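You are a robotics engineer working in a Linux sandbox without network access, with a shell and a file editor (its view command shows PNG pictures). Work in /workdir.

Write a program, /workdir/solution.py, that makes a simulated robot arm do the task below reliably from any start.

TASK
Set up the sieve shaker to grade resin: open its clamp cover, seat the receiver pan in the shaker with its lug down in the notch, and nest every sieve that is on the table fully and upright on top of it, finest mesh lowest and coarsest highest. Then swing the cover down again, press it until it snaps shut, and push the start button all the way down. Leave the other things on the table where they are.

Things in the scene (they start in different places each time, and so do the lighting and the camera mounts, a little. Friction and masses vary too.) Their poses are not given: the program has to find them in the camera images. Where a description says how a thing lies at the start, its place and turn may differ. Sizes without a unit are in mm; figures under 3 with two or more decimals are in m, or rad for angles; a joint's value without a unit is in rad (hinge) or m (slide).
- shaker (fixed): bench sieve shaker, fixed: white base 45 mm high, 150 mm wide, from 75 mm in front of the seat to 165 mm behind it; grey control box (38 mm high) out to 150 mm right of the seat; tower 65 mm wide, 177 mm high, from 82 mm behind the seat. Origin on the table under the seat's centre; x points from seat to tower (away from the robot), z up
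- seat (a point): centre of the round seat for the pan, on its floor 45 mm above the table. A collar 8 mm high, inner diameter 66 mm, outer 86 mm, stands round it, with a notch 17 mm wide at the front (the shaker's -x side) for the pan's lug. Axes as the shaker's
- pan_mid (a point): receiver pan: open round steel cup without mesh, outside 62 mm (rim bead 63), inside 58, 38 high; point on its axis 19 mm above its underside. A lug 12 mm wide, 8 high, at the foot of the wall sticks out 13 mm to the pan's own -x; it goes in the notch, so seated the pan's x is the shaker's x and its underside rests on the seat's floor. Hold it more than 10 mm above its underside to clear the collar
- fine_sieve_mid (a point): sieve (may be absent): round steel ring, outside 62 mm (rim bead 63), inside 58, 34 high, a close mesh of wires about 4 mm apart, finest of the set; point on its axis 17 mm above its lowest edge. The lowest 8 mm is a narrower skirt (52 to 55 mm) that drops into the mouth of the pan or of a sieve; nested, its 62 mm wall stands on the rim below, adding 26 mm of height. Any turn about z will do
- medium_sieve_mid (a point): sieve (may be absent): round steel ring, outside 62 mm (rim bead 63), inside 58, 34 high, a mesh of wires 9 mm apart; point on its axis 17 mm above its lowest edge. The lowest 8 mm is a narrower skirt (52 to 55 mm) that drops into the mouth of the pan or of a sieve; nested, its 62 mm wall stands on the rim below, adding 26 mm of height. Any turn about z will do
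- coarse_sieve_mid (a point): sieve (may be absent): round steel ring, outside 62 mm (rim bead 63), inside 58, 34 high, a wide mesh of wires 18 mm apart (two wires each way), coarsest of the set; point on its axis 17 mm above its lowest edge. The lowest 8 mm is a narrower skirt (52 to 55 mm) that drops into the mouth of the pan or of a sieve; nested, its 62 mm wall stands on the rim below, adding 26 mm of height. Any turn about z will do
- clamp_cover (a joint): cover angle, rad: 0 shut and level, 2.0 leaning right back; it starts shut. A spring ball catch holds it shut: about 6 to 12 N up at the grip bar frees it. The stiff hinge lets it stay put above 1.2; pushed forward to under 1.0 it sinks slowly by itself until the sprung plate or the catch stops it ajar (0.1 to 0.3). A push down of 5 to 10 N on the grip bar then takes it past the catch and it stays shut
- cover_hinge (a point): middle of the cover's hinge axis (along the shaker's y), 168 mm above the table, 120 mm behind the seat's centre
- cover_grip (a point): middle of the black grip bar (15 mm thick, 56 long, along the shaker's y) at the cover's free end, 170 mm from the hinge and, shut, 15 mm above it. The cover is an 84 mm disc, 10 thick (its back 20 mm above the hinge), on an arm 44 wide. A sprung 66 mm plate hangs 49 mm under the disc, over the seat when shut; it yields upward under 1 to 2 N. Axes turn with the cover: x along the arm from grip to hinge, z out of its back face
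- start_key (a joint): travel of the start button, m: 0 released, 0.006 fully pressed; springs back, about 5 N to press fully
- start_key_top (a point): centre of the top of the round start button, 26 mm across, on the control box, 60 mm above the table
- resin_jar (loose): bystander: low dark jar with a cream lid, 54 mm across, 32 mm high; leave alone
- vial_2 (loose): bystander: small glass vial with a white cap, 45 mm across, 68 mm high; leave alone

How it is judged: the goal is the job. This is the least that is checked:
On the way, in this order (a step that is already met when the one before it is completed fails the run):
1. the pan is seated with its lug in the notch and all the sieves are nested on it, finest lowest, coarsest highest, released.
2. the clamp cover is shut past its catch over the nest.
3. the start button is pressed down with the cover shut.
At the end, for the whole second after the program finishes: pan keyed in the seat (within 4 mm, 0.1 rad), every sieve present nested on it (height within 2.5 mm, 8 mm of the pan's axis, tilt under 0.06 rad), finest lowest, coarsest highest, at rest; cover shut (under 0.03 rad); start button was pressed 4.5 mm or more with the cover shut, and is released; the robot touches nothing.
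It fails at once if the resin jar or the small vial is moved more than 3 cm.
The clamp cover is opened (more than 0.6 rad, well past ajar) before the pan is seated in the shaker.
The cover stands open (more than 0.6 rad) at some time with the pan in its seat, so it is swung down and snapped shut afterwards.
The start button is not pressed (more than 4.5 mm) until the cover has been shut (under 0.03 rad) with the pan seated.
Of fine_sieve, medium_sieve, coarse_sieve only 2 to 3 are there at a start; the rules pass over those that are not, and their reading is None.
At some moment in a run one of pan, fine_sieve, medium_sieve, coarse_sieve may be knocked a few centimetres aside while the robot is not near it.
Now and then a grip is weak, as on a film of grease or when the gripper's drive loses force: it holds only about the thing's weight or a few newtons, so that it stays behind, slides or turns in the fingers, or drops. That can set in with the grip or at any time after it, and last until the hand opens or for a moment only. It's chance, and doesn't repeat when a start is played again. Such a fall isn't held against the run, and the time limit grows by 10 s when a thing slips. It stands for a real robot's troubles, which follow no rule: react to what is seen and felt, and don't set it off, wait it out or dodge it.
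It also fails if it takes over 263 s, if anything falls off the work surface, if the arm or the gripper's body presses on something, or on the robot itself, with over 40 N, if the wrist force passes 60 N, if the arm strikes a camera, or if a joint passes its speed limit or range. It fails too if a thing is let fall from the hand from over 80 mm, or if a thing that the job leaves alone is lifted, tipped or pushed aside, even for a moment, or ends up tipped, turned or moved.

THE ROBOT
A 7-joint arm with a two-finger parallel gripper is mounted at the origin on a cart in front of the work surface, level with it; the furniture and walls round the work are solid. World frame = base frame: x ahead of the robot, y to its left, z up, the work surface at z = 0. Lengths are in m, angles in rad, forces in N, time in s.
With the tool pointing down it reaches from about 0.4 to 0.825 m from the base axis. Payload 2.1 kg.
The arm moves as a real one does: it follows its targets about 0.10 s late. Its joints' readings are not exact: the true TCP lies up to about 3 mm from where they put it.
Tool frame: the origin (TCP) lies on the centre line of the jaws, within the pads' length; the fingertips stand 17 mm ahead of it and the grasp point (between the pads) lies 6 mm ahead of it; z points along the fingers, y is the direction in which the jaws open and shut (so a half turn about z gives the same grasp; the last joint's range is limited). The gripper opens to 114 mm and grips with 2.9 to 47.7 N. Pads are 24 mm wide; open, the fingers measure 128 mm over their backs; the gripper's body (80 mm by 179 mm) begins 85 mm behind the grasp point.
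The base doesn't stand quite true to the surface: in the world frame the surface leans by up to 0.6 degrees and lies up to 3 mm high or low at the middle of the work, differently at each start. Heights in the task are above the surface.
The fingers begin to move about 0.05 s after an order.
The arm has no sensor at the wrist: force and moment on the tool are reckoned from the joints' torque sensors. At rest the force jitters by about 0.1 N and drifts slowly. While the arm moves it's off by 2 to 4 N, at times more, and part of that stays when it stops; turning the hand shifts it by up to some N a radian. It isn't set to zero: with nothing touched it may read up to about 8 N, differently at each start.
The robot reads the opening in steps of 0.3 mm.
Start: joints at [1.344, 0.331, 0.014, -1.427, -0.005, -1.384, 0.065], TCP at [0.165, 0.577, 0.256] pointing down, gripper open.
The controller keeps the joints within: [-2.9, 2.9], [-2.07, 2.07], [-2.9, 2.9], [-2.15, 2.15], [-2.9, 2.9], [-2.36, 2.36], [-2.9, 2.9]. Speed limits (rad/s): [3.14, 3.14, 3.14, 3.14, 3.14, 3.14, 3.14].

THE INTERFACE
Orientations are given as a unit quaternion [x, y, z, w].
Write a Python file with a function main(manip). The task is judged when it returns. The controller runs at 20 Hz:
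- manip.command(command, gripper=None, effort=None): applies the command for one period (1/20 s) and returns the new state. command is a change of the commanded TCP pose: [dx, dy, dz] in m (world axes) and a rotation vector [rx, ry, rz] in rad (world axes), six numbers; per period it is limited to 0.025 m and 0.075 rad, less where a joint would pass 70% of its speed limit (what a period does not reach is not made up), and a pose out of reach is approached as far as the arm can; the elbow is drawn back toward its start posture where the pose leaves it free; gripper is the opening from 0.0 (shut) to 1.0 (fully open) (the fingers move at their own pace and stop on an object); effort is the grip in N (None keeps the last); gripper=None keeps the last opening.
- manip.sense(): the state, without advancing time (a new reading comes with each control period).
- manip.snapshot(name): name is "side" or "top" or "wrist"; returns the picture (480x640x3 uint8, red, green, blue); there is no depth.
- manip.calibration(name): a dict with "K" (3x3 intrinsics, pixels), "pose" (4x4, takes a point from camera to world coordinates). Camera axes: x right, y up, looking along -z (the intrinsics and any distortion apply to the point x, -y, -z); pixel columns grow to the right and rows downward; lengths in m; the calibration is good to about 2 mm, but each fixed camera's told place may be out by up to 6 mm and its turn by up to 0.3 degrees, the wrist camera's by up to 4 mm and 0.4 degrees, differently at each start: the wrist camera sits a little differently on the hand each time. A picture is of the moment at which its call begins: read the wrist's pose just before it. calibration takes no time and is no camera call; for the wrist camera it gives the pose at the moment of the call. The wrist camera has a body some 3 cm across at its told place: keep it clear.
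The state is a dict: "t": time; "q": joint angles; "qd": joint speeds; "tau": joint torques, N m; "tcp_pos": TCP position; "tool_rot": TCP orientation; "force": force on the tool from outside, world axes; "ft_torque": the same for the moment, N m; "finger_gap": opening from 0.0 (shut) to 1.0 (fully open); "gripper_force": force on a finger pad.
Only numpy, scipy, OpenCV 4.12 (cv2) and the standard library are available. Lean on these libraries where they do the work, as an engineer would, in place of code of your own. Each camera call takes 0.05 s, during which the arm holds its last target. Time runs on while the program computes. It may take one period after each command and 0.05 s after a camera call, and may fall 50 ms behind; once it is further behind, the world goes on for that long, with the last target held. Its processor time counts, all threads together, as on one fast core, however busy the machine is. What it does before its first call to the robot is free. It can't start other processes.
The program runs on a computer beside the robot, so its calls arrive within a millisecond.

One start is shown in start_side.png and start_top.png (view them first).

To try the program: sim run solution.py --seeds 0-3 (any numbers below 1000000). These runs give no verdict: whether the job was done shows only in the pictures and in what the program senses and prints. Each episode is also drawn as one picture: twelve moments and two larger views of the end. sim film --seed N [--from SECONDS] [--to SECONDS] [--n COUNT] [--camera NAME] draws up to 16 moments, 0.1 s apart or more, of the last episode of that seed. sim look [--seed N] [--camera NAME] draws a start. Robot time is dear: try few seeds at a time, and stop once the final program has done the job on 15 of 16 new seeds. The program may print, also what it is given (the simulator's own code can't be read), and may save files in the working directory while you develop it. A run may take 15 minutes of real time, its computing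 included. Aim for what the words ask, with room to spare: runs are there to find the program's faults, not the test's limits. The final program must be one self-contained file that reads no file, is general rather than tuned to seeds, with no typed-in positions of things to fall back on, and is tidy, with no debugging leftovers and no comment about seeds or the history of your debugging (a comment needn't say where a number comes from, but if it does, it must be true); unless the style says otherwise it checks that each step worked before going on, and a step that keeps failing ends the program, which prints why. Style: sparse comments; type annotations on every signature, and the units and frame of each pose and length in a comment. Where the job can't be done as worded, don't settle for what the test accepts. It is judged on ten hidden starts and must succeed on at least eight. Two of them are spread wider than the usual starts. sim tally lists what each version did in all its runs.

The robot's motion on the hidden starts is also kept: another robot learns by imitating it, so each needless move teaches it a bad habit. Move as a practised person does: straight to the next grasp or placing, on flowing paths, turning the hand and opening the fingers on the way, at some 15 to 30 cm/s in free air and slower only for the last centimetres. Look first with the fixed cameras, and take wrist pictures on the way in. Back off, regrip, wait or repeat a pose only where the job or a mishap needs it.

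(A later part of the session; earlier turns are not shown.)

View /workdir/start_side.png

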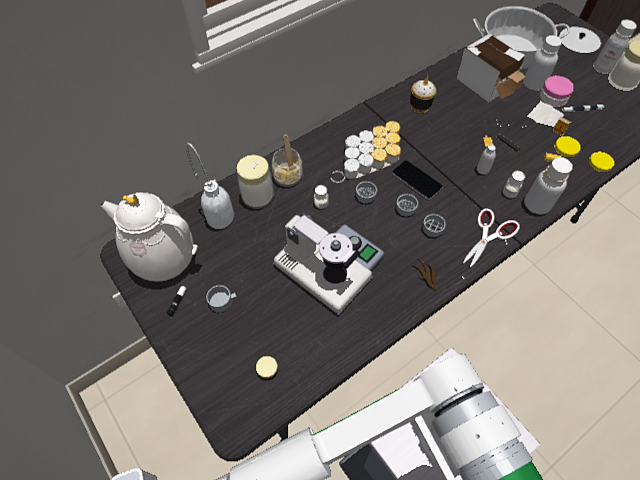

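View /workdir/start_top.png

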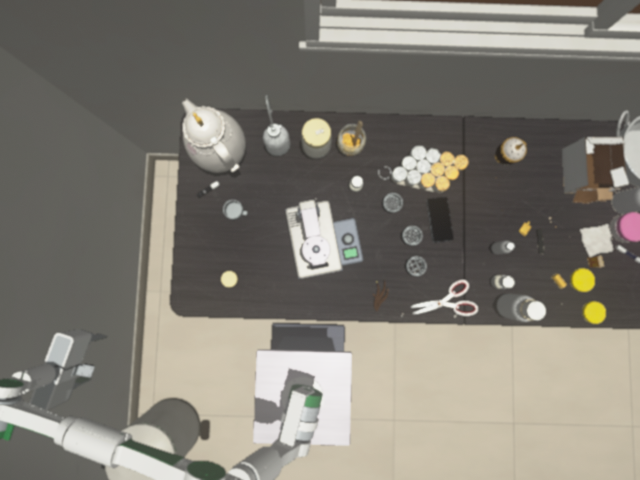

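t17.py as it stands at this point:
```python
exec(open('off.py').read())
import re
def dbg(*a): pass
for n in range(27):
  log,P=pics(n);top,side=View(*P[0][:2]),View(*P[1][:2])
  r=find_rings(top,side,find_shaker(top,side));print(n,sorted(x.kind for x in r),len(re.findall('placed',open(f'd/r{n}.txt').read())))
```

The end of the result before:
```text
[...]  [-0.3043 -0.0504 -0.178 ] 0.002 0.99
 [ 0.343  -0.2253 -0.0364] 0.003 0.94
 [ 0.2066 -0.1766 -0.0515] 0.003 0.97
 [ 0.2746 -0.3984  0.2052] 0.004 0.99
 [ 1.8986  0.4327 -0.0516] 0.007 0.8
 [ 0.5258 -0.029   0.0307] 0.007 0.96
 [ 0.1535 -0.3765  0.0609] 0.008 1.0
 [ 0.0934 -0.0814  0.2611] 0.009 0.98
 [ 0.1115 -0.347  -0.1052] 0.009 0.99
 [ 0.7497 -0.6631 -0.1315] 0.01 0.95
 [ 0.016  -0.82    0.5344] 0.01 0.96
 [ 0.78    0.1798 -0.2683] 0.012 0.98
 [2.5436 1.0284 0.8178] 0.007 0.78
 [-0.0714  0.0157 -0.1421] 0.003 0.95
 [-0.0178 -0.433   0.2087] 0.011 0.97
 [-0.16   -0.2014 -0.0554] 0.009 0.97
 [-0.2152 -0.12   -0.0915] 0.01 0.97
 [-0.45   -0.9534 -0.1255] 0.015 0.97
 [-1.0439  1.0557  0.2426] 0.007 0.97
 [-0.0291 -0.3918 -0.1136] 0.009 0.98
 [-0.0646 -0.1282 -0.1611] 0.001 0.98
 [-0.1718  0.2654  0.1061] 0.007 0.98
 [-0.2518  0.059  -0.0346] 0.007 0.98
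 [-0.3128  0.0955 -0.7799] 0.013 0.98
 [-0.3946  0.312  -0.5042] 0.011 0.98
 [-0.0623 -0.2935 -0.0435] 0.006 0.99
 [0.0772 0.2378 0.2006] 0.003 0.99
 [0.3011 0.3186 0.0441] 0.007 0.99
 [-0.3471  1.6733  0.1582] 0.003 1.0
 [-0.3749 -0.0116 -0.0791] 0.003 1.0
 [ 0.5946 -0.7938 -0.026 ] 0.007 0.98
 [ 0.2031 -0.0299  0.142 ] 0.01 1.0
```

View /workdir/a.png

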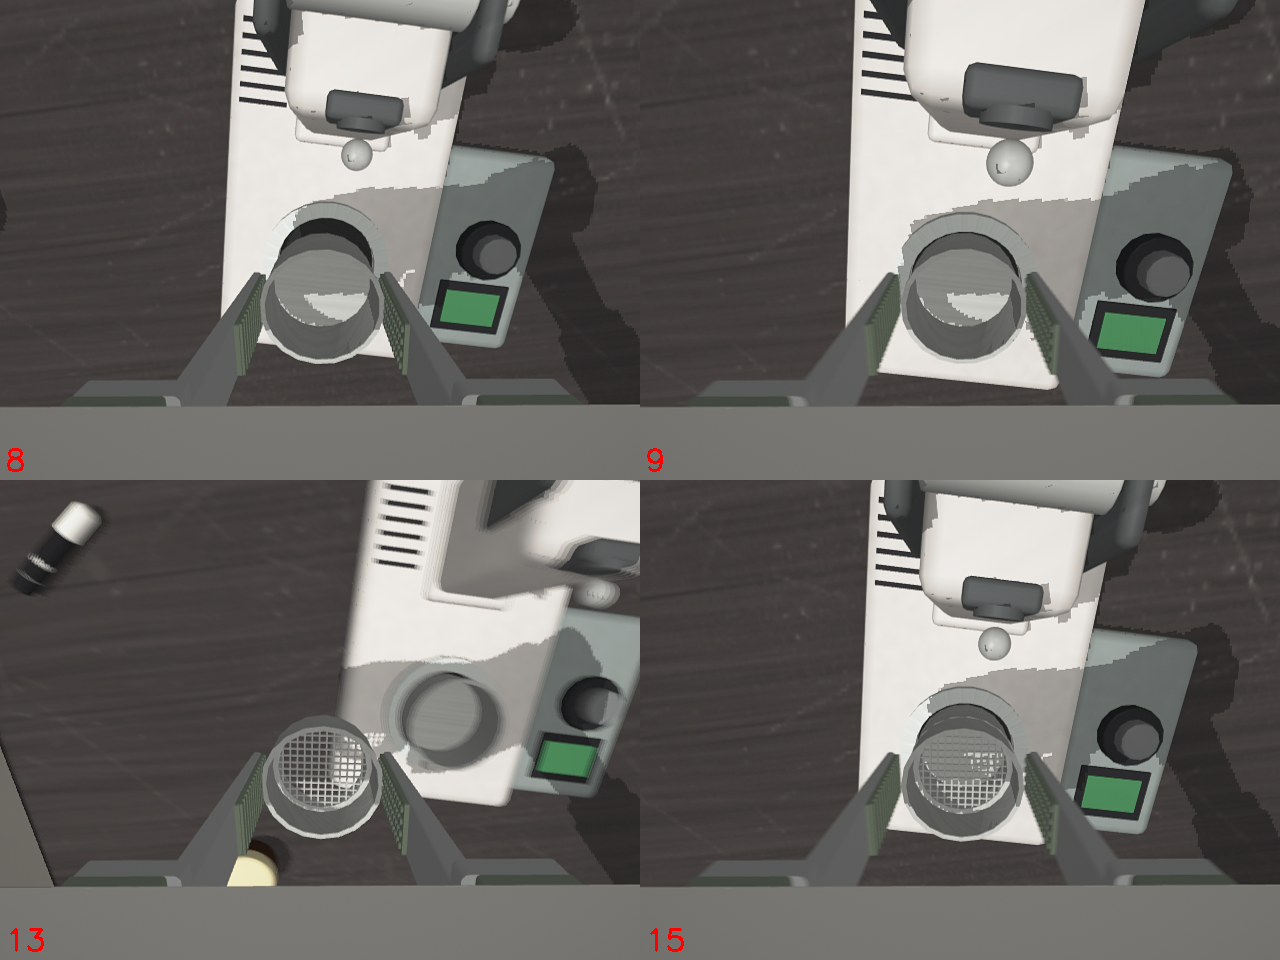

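```bash
cd /workdir && for n in 12 15 18 19 20 21 22 23 24 25 26 112; do echo "$n: top $(grep -h ' shaker ' d/r$n.txt | sed 's/.*shaker \[\([^]]*\)\].*/\1/' | awk '{print $4}') cover $(grep -h ' cover \[' d/r$n.txt | tr -d '[]' | awk '{printf "%s ",$6}') lug $(grep -h lugfit d/r$n.txt | awk '{printf "%s(%.2f) ",$(NF-2),$NF}')"; done
cat > t18.py <<'E'
exec(open('off.py').read())
import re
def dbg(*a): pass
ims=[]
for n in (112,15,18,19):
  log,P=pics(n);L=open(f'd/r{n}.txt').read().splitlines()
  ks=[k for k,l in enumerate(L) if 'lugfit' in l][:2]
  for k in ks:
    j=max(i for i in range(k) if 'PIC' in L[i]);v=View(*P[int(L[j].split()[2])])
    pos=[np.array(re.findall(r'\[(.*?)\]',l)[0].split(),float) for l in L[j:k] if 'sight' in l and float(re.findall(r'\[(.*?)\]',l)[1].split()[-1] if re.findall(r'\[(.*?)\]',l)[1] else 0)>.05][0]
    pos,_=fit_standing(v,pos,'pan',.003);yaw=measure_pan_yaw(v,pos)
    c=v.project(pos+.015*UP);z=400/ (0.11/v.scale(pos))
    M=np.array([[z,0,200-z*c[0]],[0,z,200-z*c[1]]]);im=cv2.warpAffine(v.image,M,(400,400),flags=cv2.INTER_CUBIC)
    for pts in (apply(level([*pos,yaw]),LUG_OUTLINE[:,:3]),apply(frame(pos),ring_outline(v,frame(pos),'pan','table')[:,:3])):
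      for p in v.project(pts)@M[:,:2].T+M[:,2]: cv2.circle(im,tuple(p.round().astype(int)),1,(255,0,0),-1)
    cv2.putText(im,'%d %.3f'%(n,yaw),(5,20),0,.6,(255,255,0));ims.append(im)
cv2.imwrite('a.png',np.vstack([np.hstack(ims[:4]),np.hstack(ims[4:8])])[...,::-1])
E
python3 t18.py
```

View /workdir/a.png

```text
12: top -0.1621 cover -0.1552 -0.1541 -0.1536  lug [2.8653](1.00) [2.8674](0.95) 
15: top -0.1468 cover -0.1596 -0.1549 -0.1444  lug [-0.3164](0.52) [-0.328](1.00) 
18: top -0.2073 cover -0.2079 -0.2105 -0.2032  lug [-2.4817](1.00) [-2.4784](0.95) 
19: top -0.2147 cover -0.2301 -0.2162 -0.2154  lug [2.7185](0.95) [2.7074](0.95) 
20: top 0.0163 cover 0.0179 0.0173 0.0227  lug [-0.3413](1.00) [-0.3388](0.95) 
21: top -0.2063 cover -0.1944 -0.1995 -0.2  lug [-2.7638](1.00) [-2.7632](0.90) 
22: top 0.0742 cover 0.0891 0.0907 0.0915  lug [-1.7939](1.00) [-1.7909](0.95) [-0.2095](1.00) [-0.2071](1.00) 
23: top -0.1971 cover -0.1866 -0.1815 -0.1838  lug [2.5089](1.00) [2.5133](1.00) 
24: top 0.0043 cover 0.0114 0.0144 0.0138  lug [0.0905](0.86) [0.0898](0.90) [0.2513](0.95) [0.2486](0.90) [0.1406](1.00) 
25: top -0.0604 cover -0.0532 -0.0514 -0.0539  lug [0.1901](1.00) [0.1893](1.00) 
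26: top 0.1048 cover 0.1013 0.095 0.1124  lug [-2.1866](1.00) [-2.1992](1.00) 
112: top -0.2376 cover -0.2436 -0.2257 -0.225  lug [-0.8596](1.00) [-0.8884](1.00)
```

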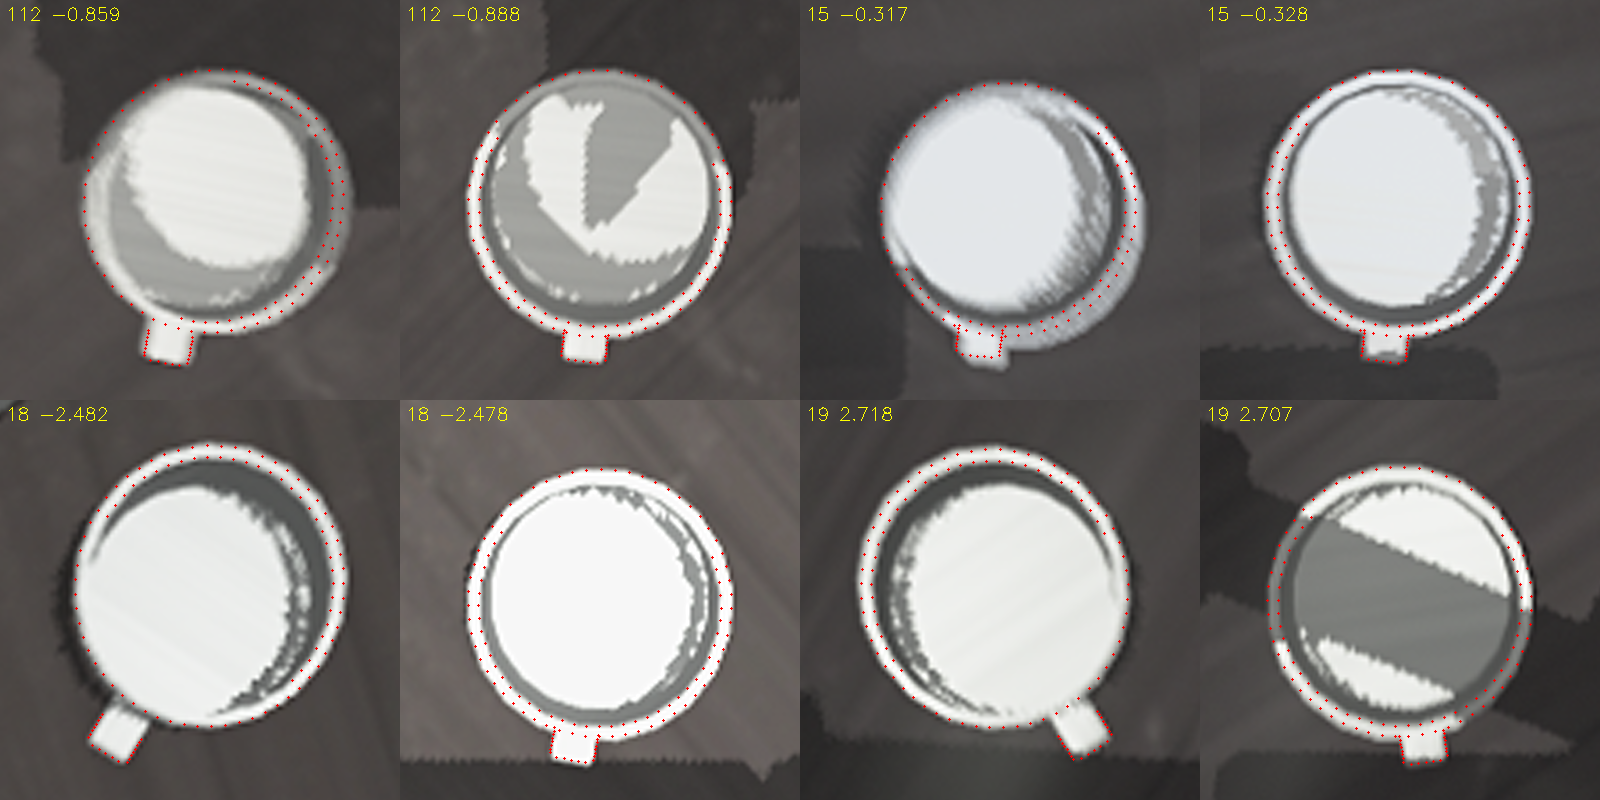

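```bash
cd /workdir && for s in 101 102 103 104 105 106 107 108 109 110 111 113 114 115; do e=$(grep -o 'ran ([0-9]*' d/f$s.txt | tr -dc 0-9); sim film --seed $s --from 13 --to $((e-4)) --n 16 --camera wrist; done > d/films.txt 2>&1; cat d/films.txt | wc -l
python3 - <<'E'
import cv2,glob,numpy as np,re
def tile(s):
    f=cv2.imread(re.search(r'/workdir\S+png',open(f'd/f{s}.txt').read()).group());w=cv2.imread(sorted(glob.glob(f'pics/part_*_{s}.png'))[-1])
    fr=[w[r*225:(r+1)*225,c*300:(c+1)*300][40:190,75:225] for r in range(4) for c in range(4)]
    strip=np.vstack([np.hstack(fr[:8]),np.hstack(fr[8:])])
    a=cv2.resize(f[60:200,40:250],(225,150));b=cv2.resize(f[510:650,940:1150],(225,150));t=cv2.resize(f[770:990,750:1080],(450,300))
    o=np.hstack([np.vstack([a,b]),t,strip]);cv2.putText(o,str(s),(3,20),0,.7,(0,255,255),2);return o
S=list(range(101,116))
for k in range(3): cv2.imwrite(f'v{k}.png',np.vstack([tile(s) for s in S[5*k:5*k+5]]))
E
```

View /workdir/v0.png

View /workdir/v1.png

View /workdir/v2.png

```text
14
```

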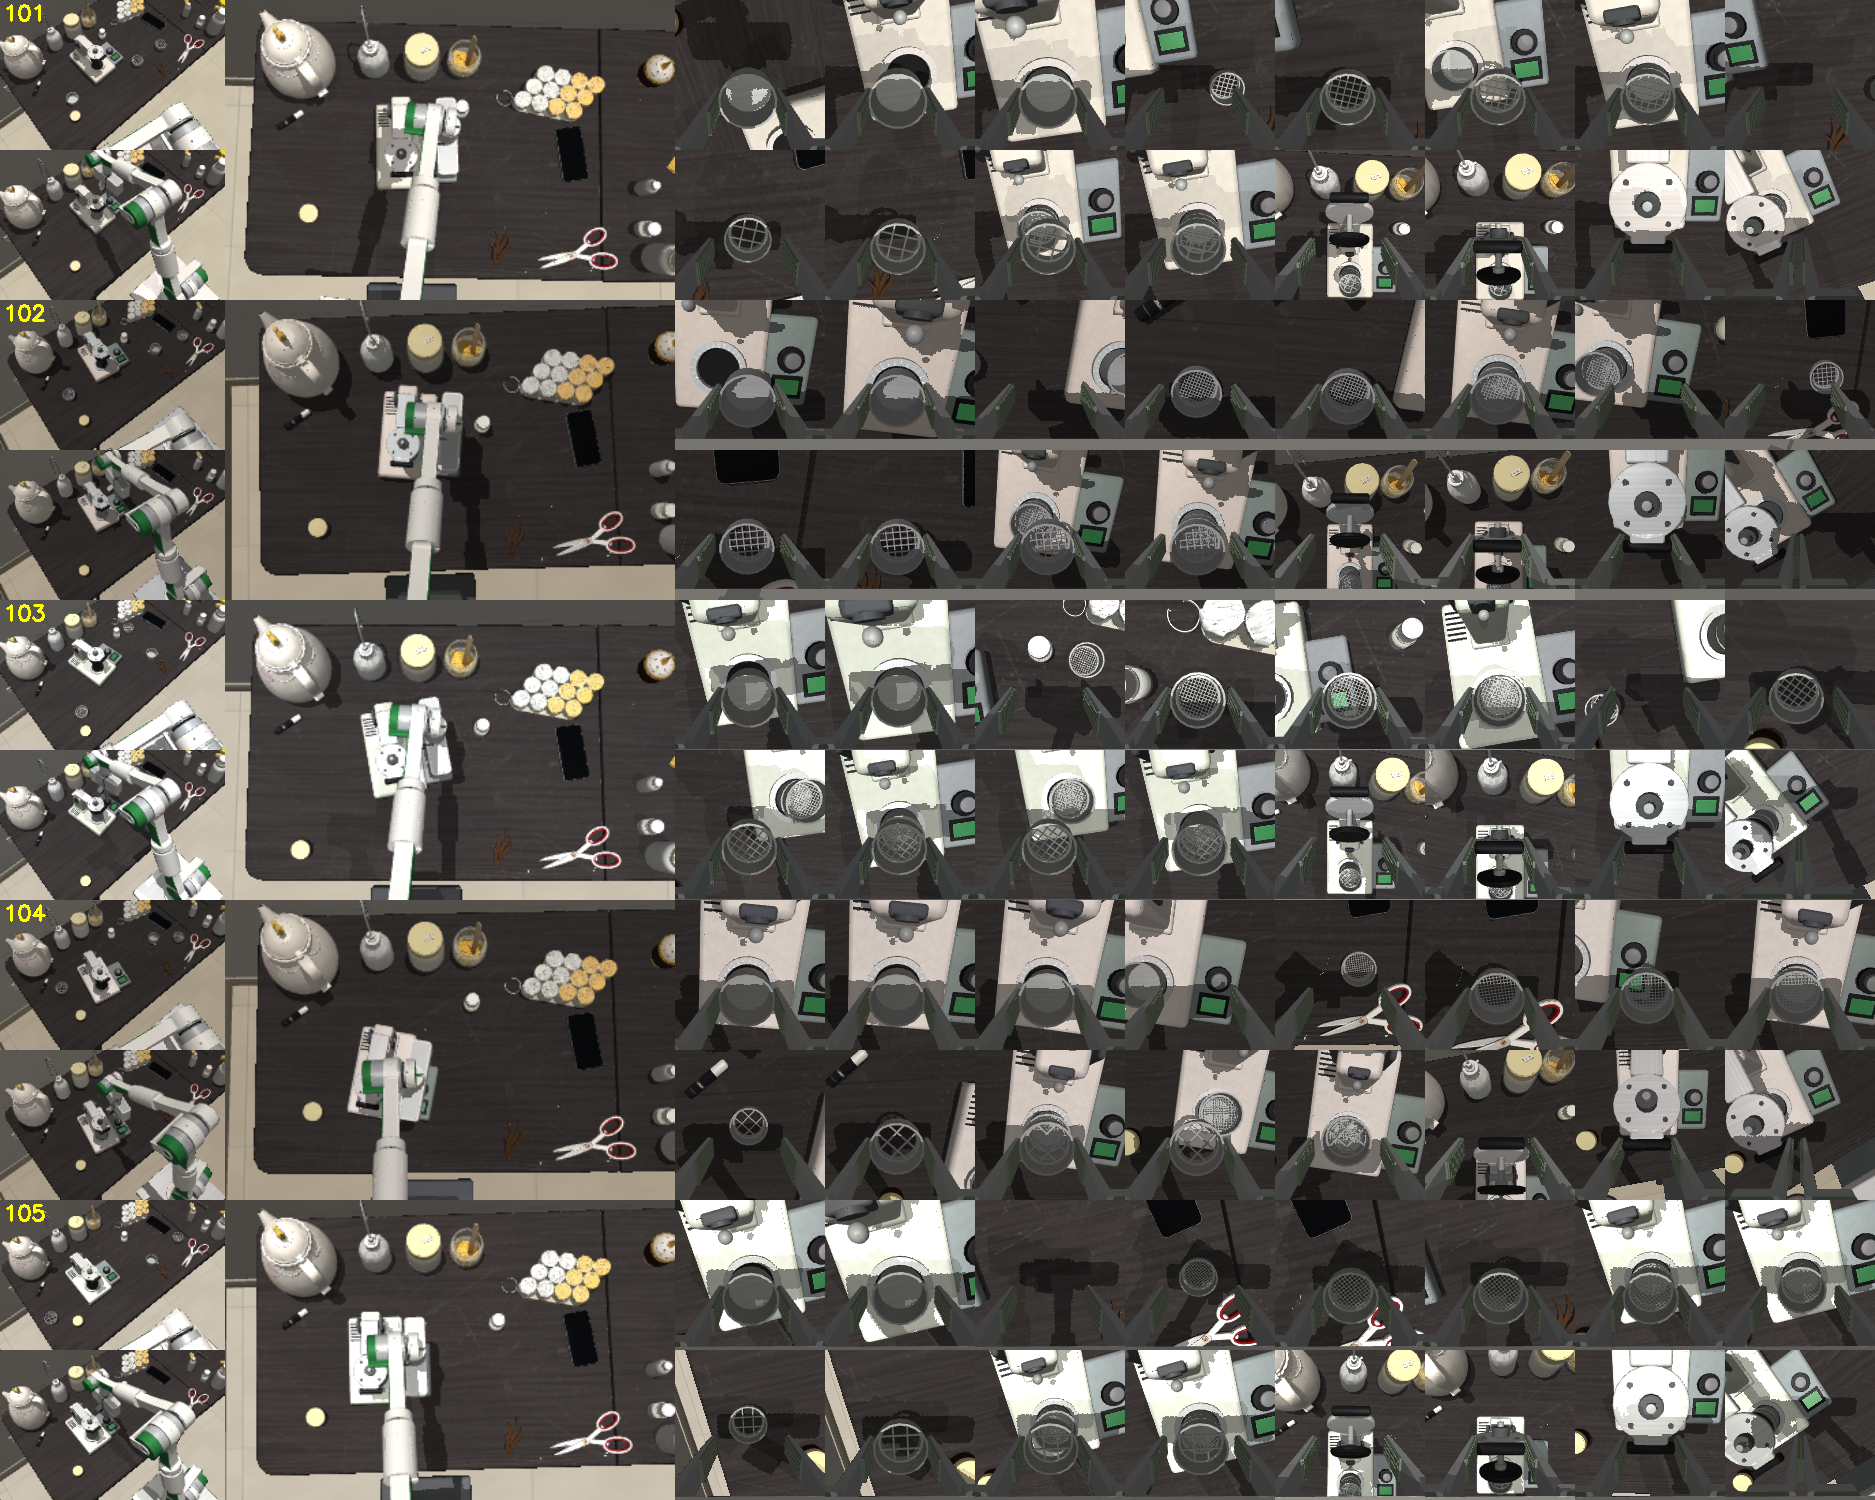

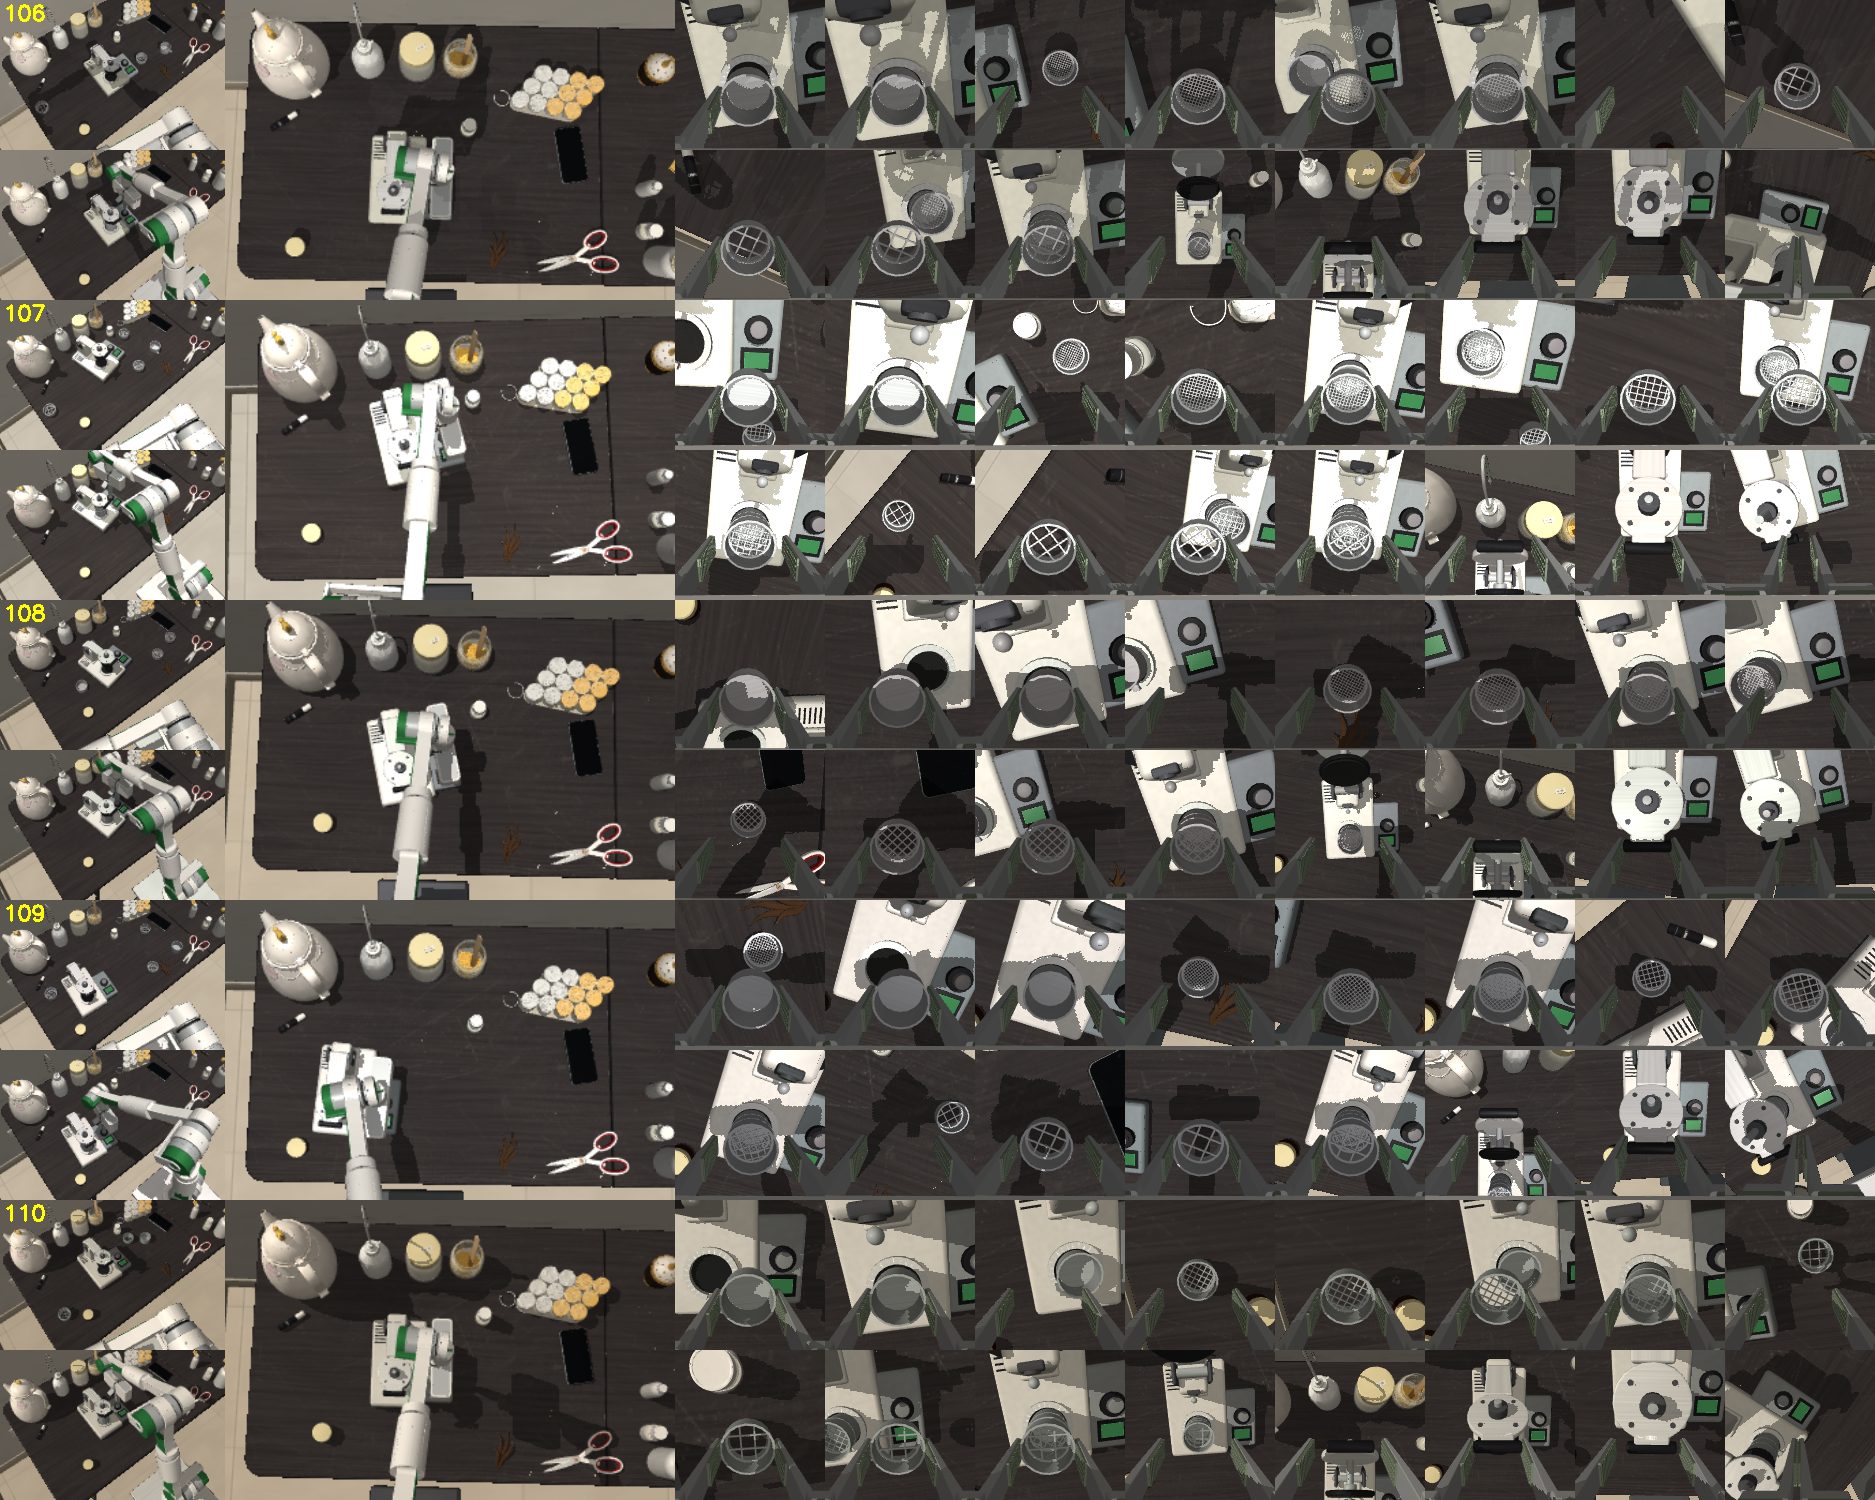

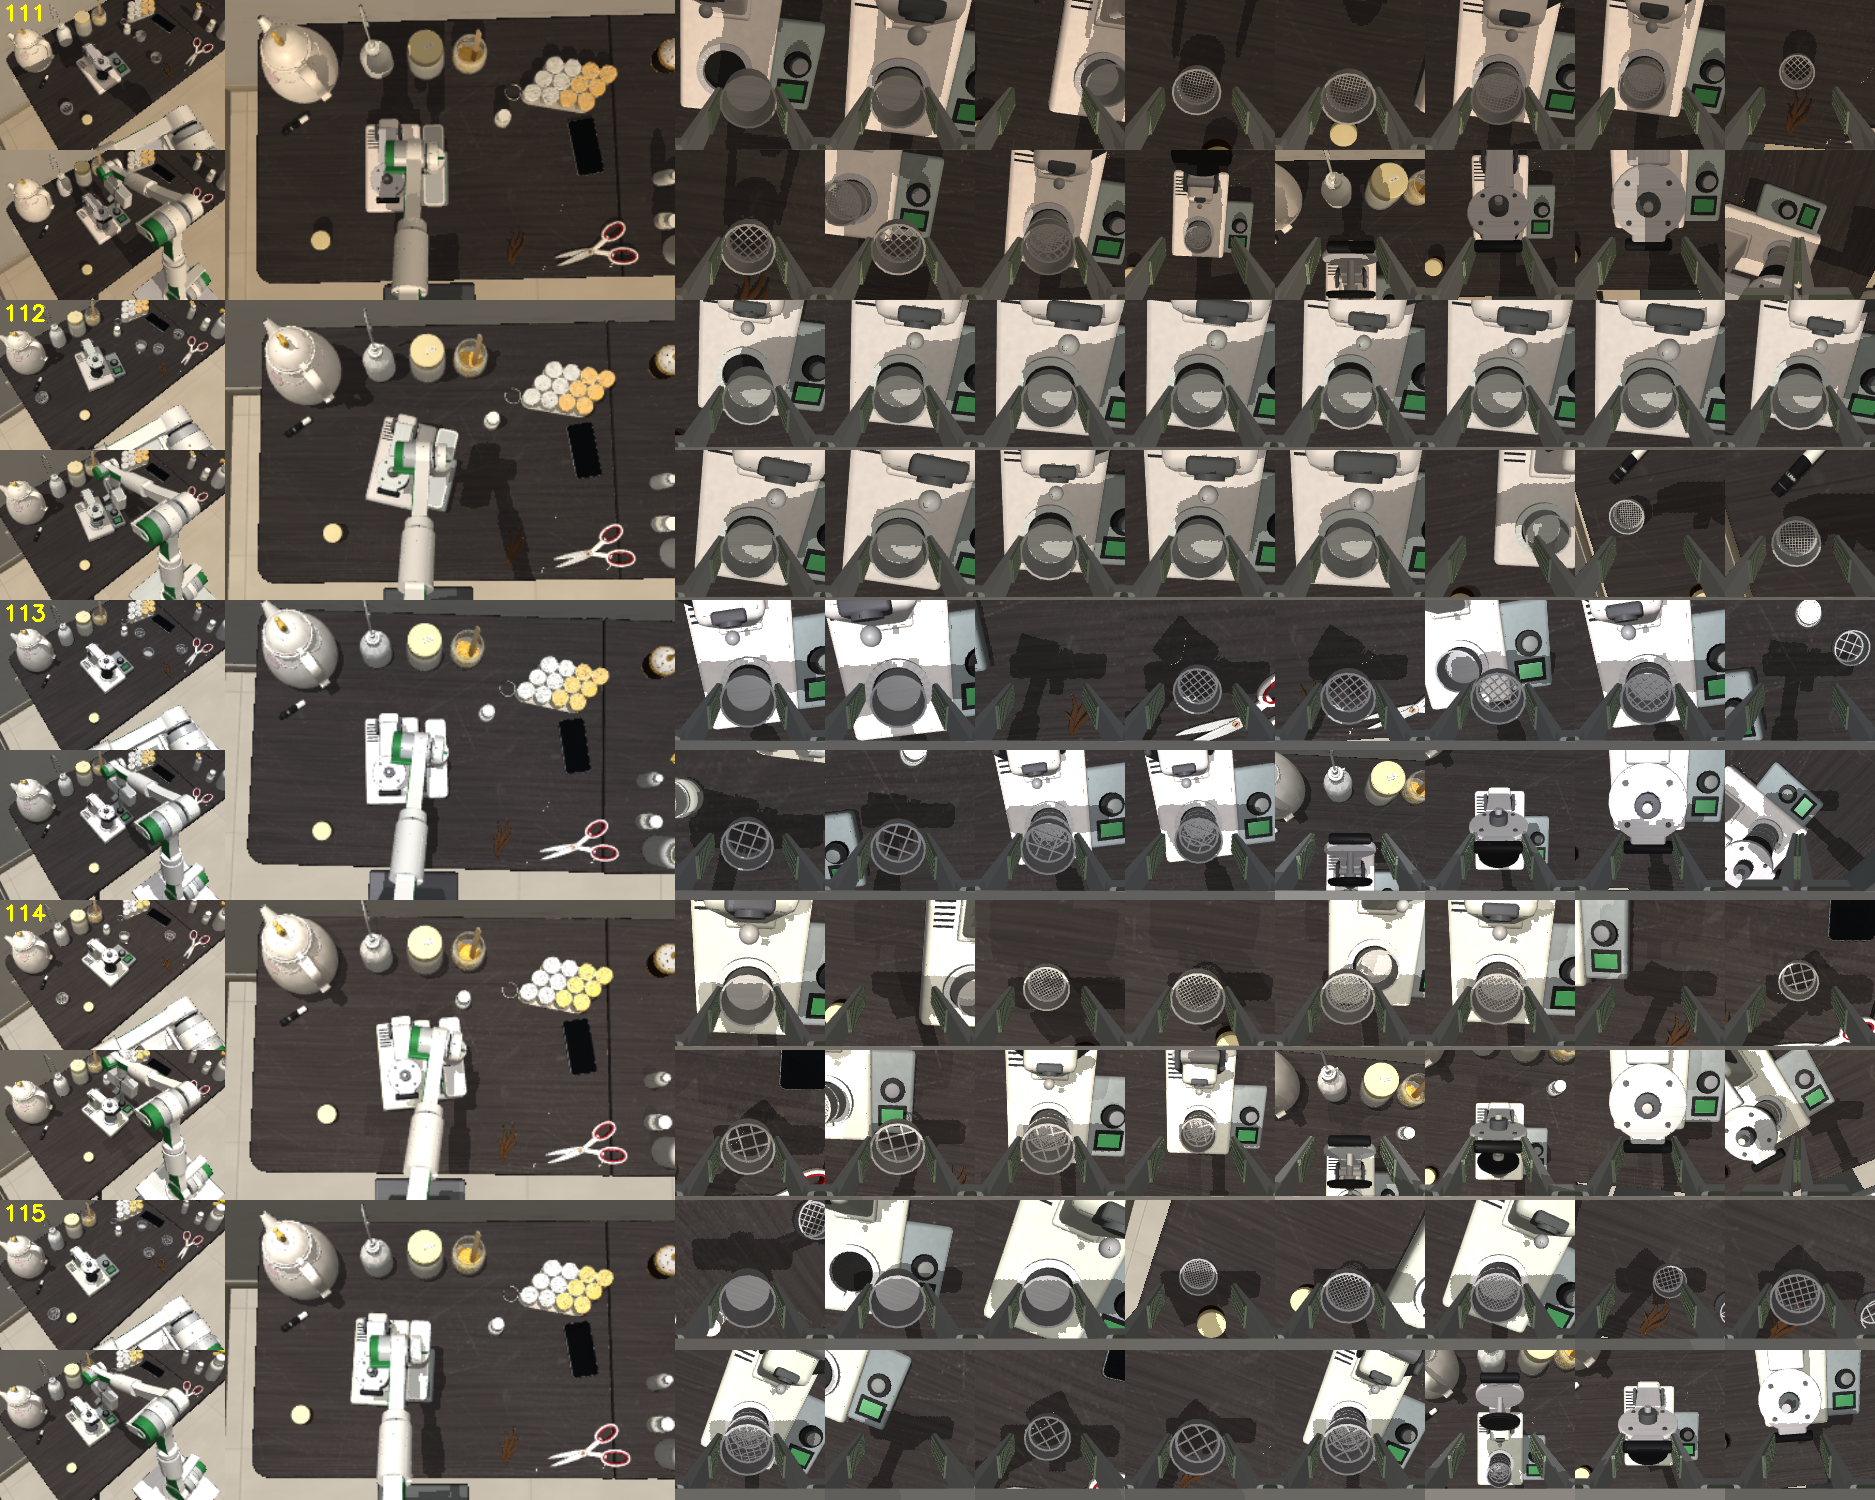

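```bash
cd /workdir && a=$(sim film --seed 103 --from 25.5 --to 30.5 --n 12 --camera wrist | cut -d' ' -f2); b=$(sim film --seed 104 --from 12 --to 18 --n 12 --camera wrist | cut -d' ' -f2); c=$(sim film --seed 104 --from 29.5 --to 35 --n 12 --camera wrist | cut -d' ' -f2); python3 - $a $b $c <<'E'
import cv2,sys,numpy as np
rows=[]
for p in sys.argv[1:]:
    w=cv2.imread(p);h=w.shape[0]//3;k=w.shape[1]//4
    fr=[w[r*h:(r+1)*h,c*k:(c+1)*k] for r in range(3) for c in range(4)];rows+=[np.hstack(fr[:6]),np.hstack(fr[6:])]
cv2.imwrite('a.png',np.vstack(rows))
E
sim tally | cut -c1-200; python3 -c "
import ast;ast.parse(open('solution.py').read())"; tail -12 solution.py
```

View /workdir/a.png

```text
versions 1-12: 47 runs
version 13, dev15.py: 4 runs, on seeds 12,15,18-19; peak wrist force 25 N, highest fall 0 mm, largest shift of a thing to be left alone 0 mm
version 14, dev22.py: 8 runs, on seeds 12,18,20-25; peak wrist force 26 N, highest fall 0 mm, largest shift of a thing to be left alone 0 mm
version 15, dev25.py: 1 runs, on seeds 25; peak wrist force 14 N, highest fall 23 mm, largest shift of a thing to be left alone 0 mm
version 16, dev24.py: 1 runs, on seeds 24; peak wrist force 13 N, highest fall 24 mm, largest shift of a thing to be left alone 0 mm
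version 17, dev23.py: 1 runs, on seeds 23; peak wrist force 21 N, highest fall 7 mm, largest shift of a thing to be left alone 0 mm
version 18, dev22.py: 1 runs, on seeds 22; peak wrist force 21 N, highest fall 31 mm, largest shift of a thing to be left alone 0 mm
version 19, dev23.py: 1 runs, on seeds 23; peak wrist force 22 N, highest fall 6 mm, largest shift of a thing to be left alone 0 mm
version 20, dev26.py: 1 runs, on seeds 26; peak wrist force 23 N, highest fall 0 mm, largest shift of a thing to be left alone 0 mm
version 21, dev24.py: 1 runs, on seeds 24; peak wrist force 21 N, highest fall 52 mm, largest shift of a thing to be left alone 0 mm
version 22, dev22.py: 1 runs, on seeds 22; peak wrist force 20 N, highest fall 24 mm, largest shift of a thing to be left alone 0 mm
version 23, solution.py as it stands: 16 runs, on seeds 100-115; peak wrist force 24 N, highest fall 0 mm, largest shift of a thing to be left alone 0 mm
version 24, dev112.py: 1 runs, on seeds 112; peak wrist force 20 N, highest fall 0 mm, largest shift of a thing to be left alone 0 mm
                    position = self.nest_position() + 0.003 * UP
                if position is not None:
                    ring.position, ring.astray = position, True
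                    return
        raise Failure(f"the {ring.kind} is not to be found standing upright")


def main(manip: Any) -> None:
    try:
        Job(manip).run()
    except Failure as failure:
        print(f"Stopped: {failure}")
```

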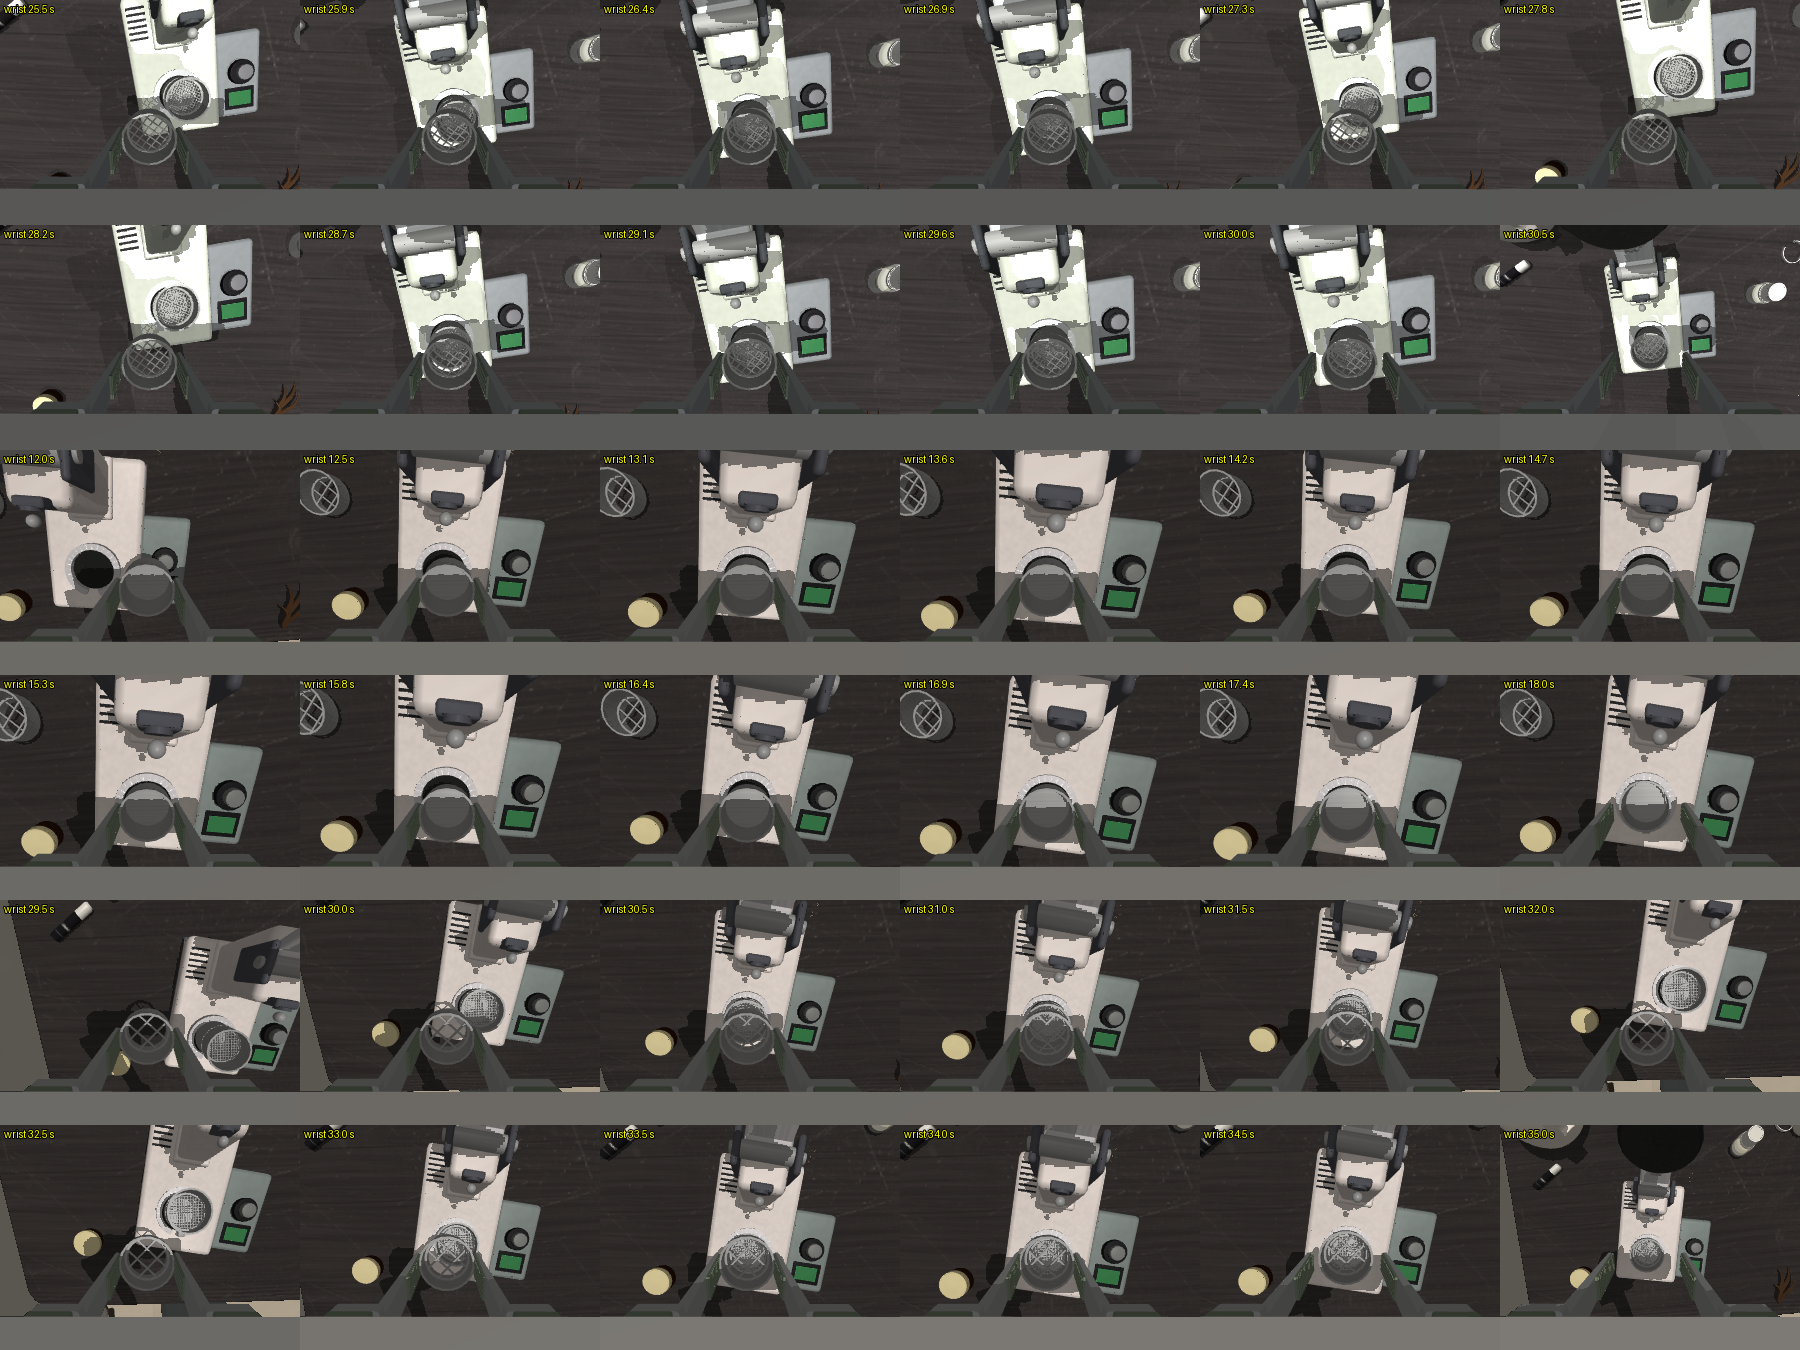

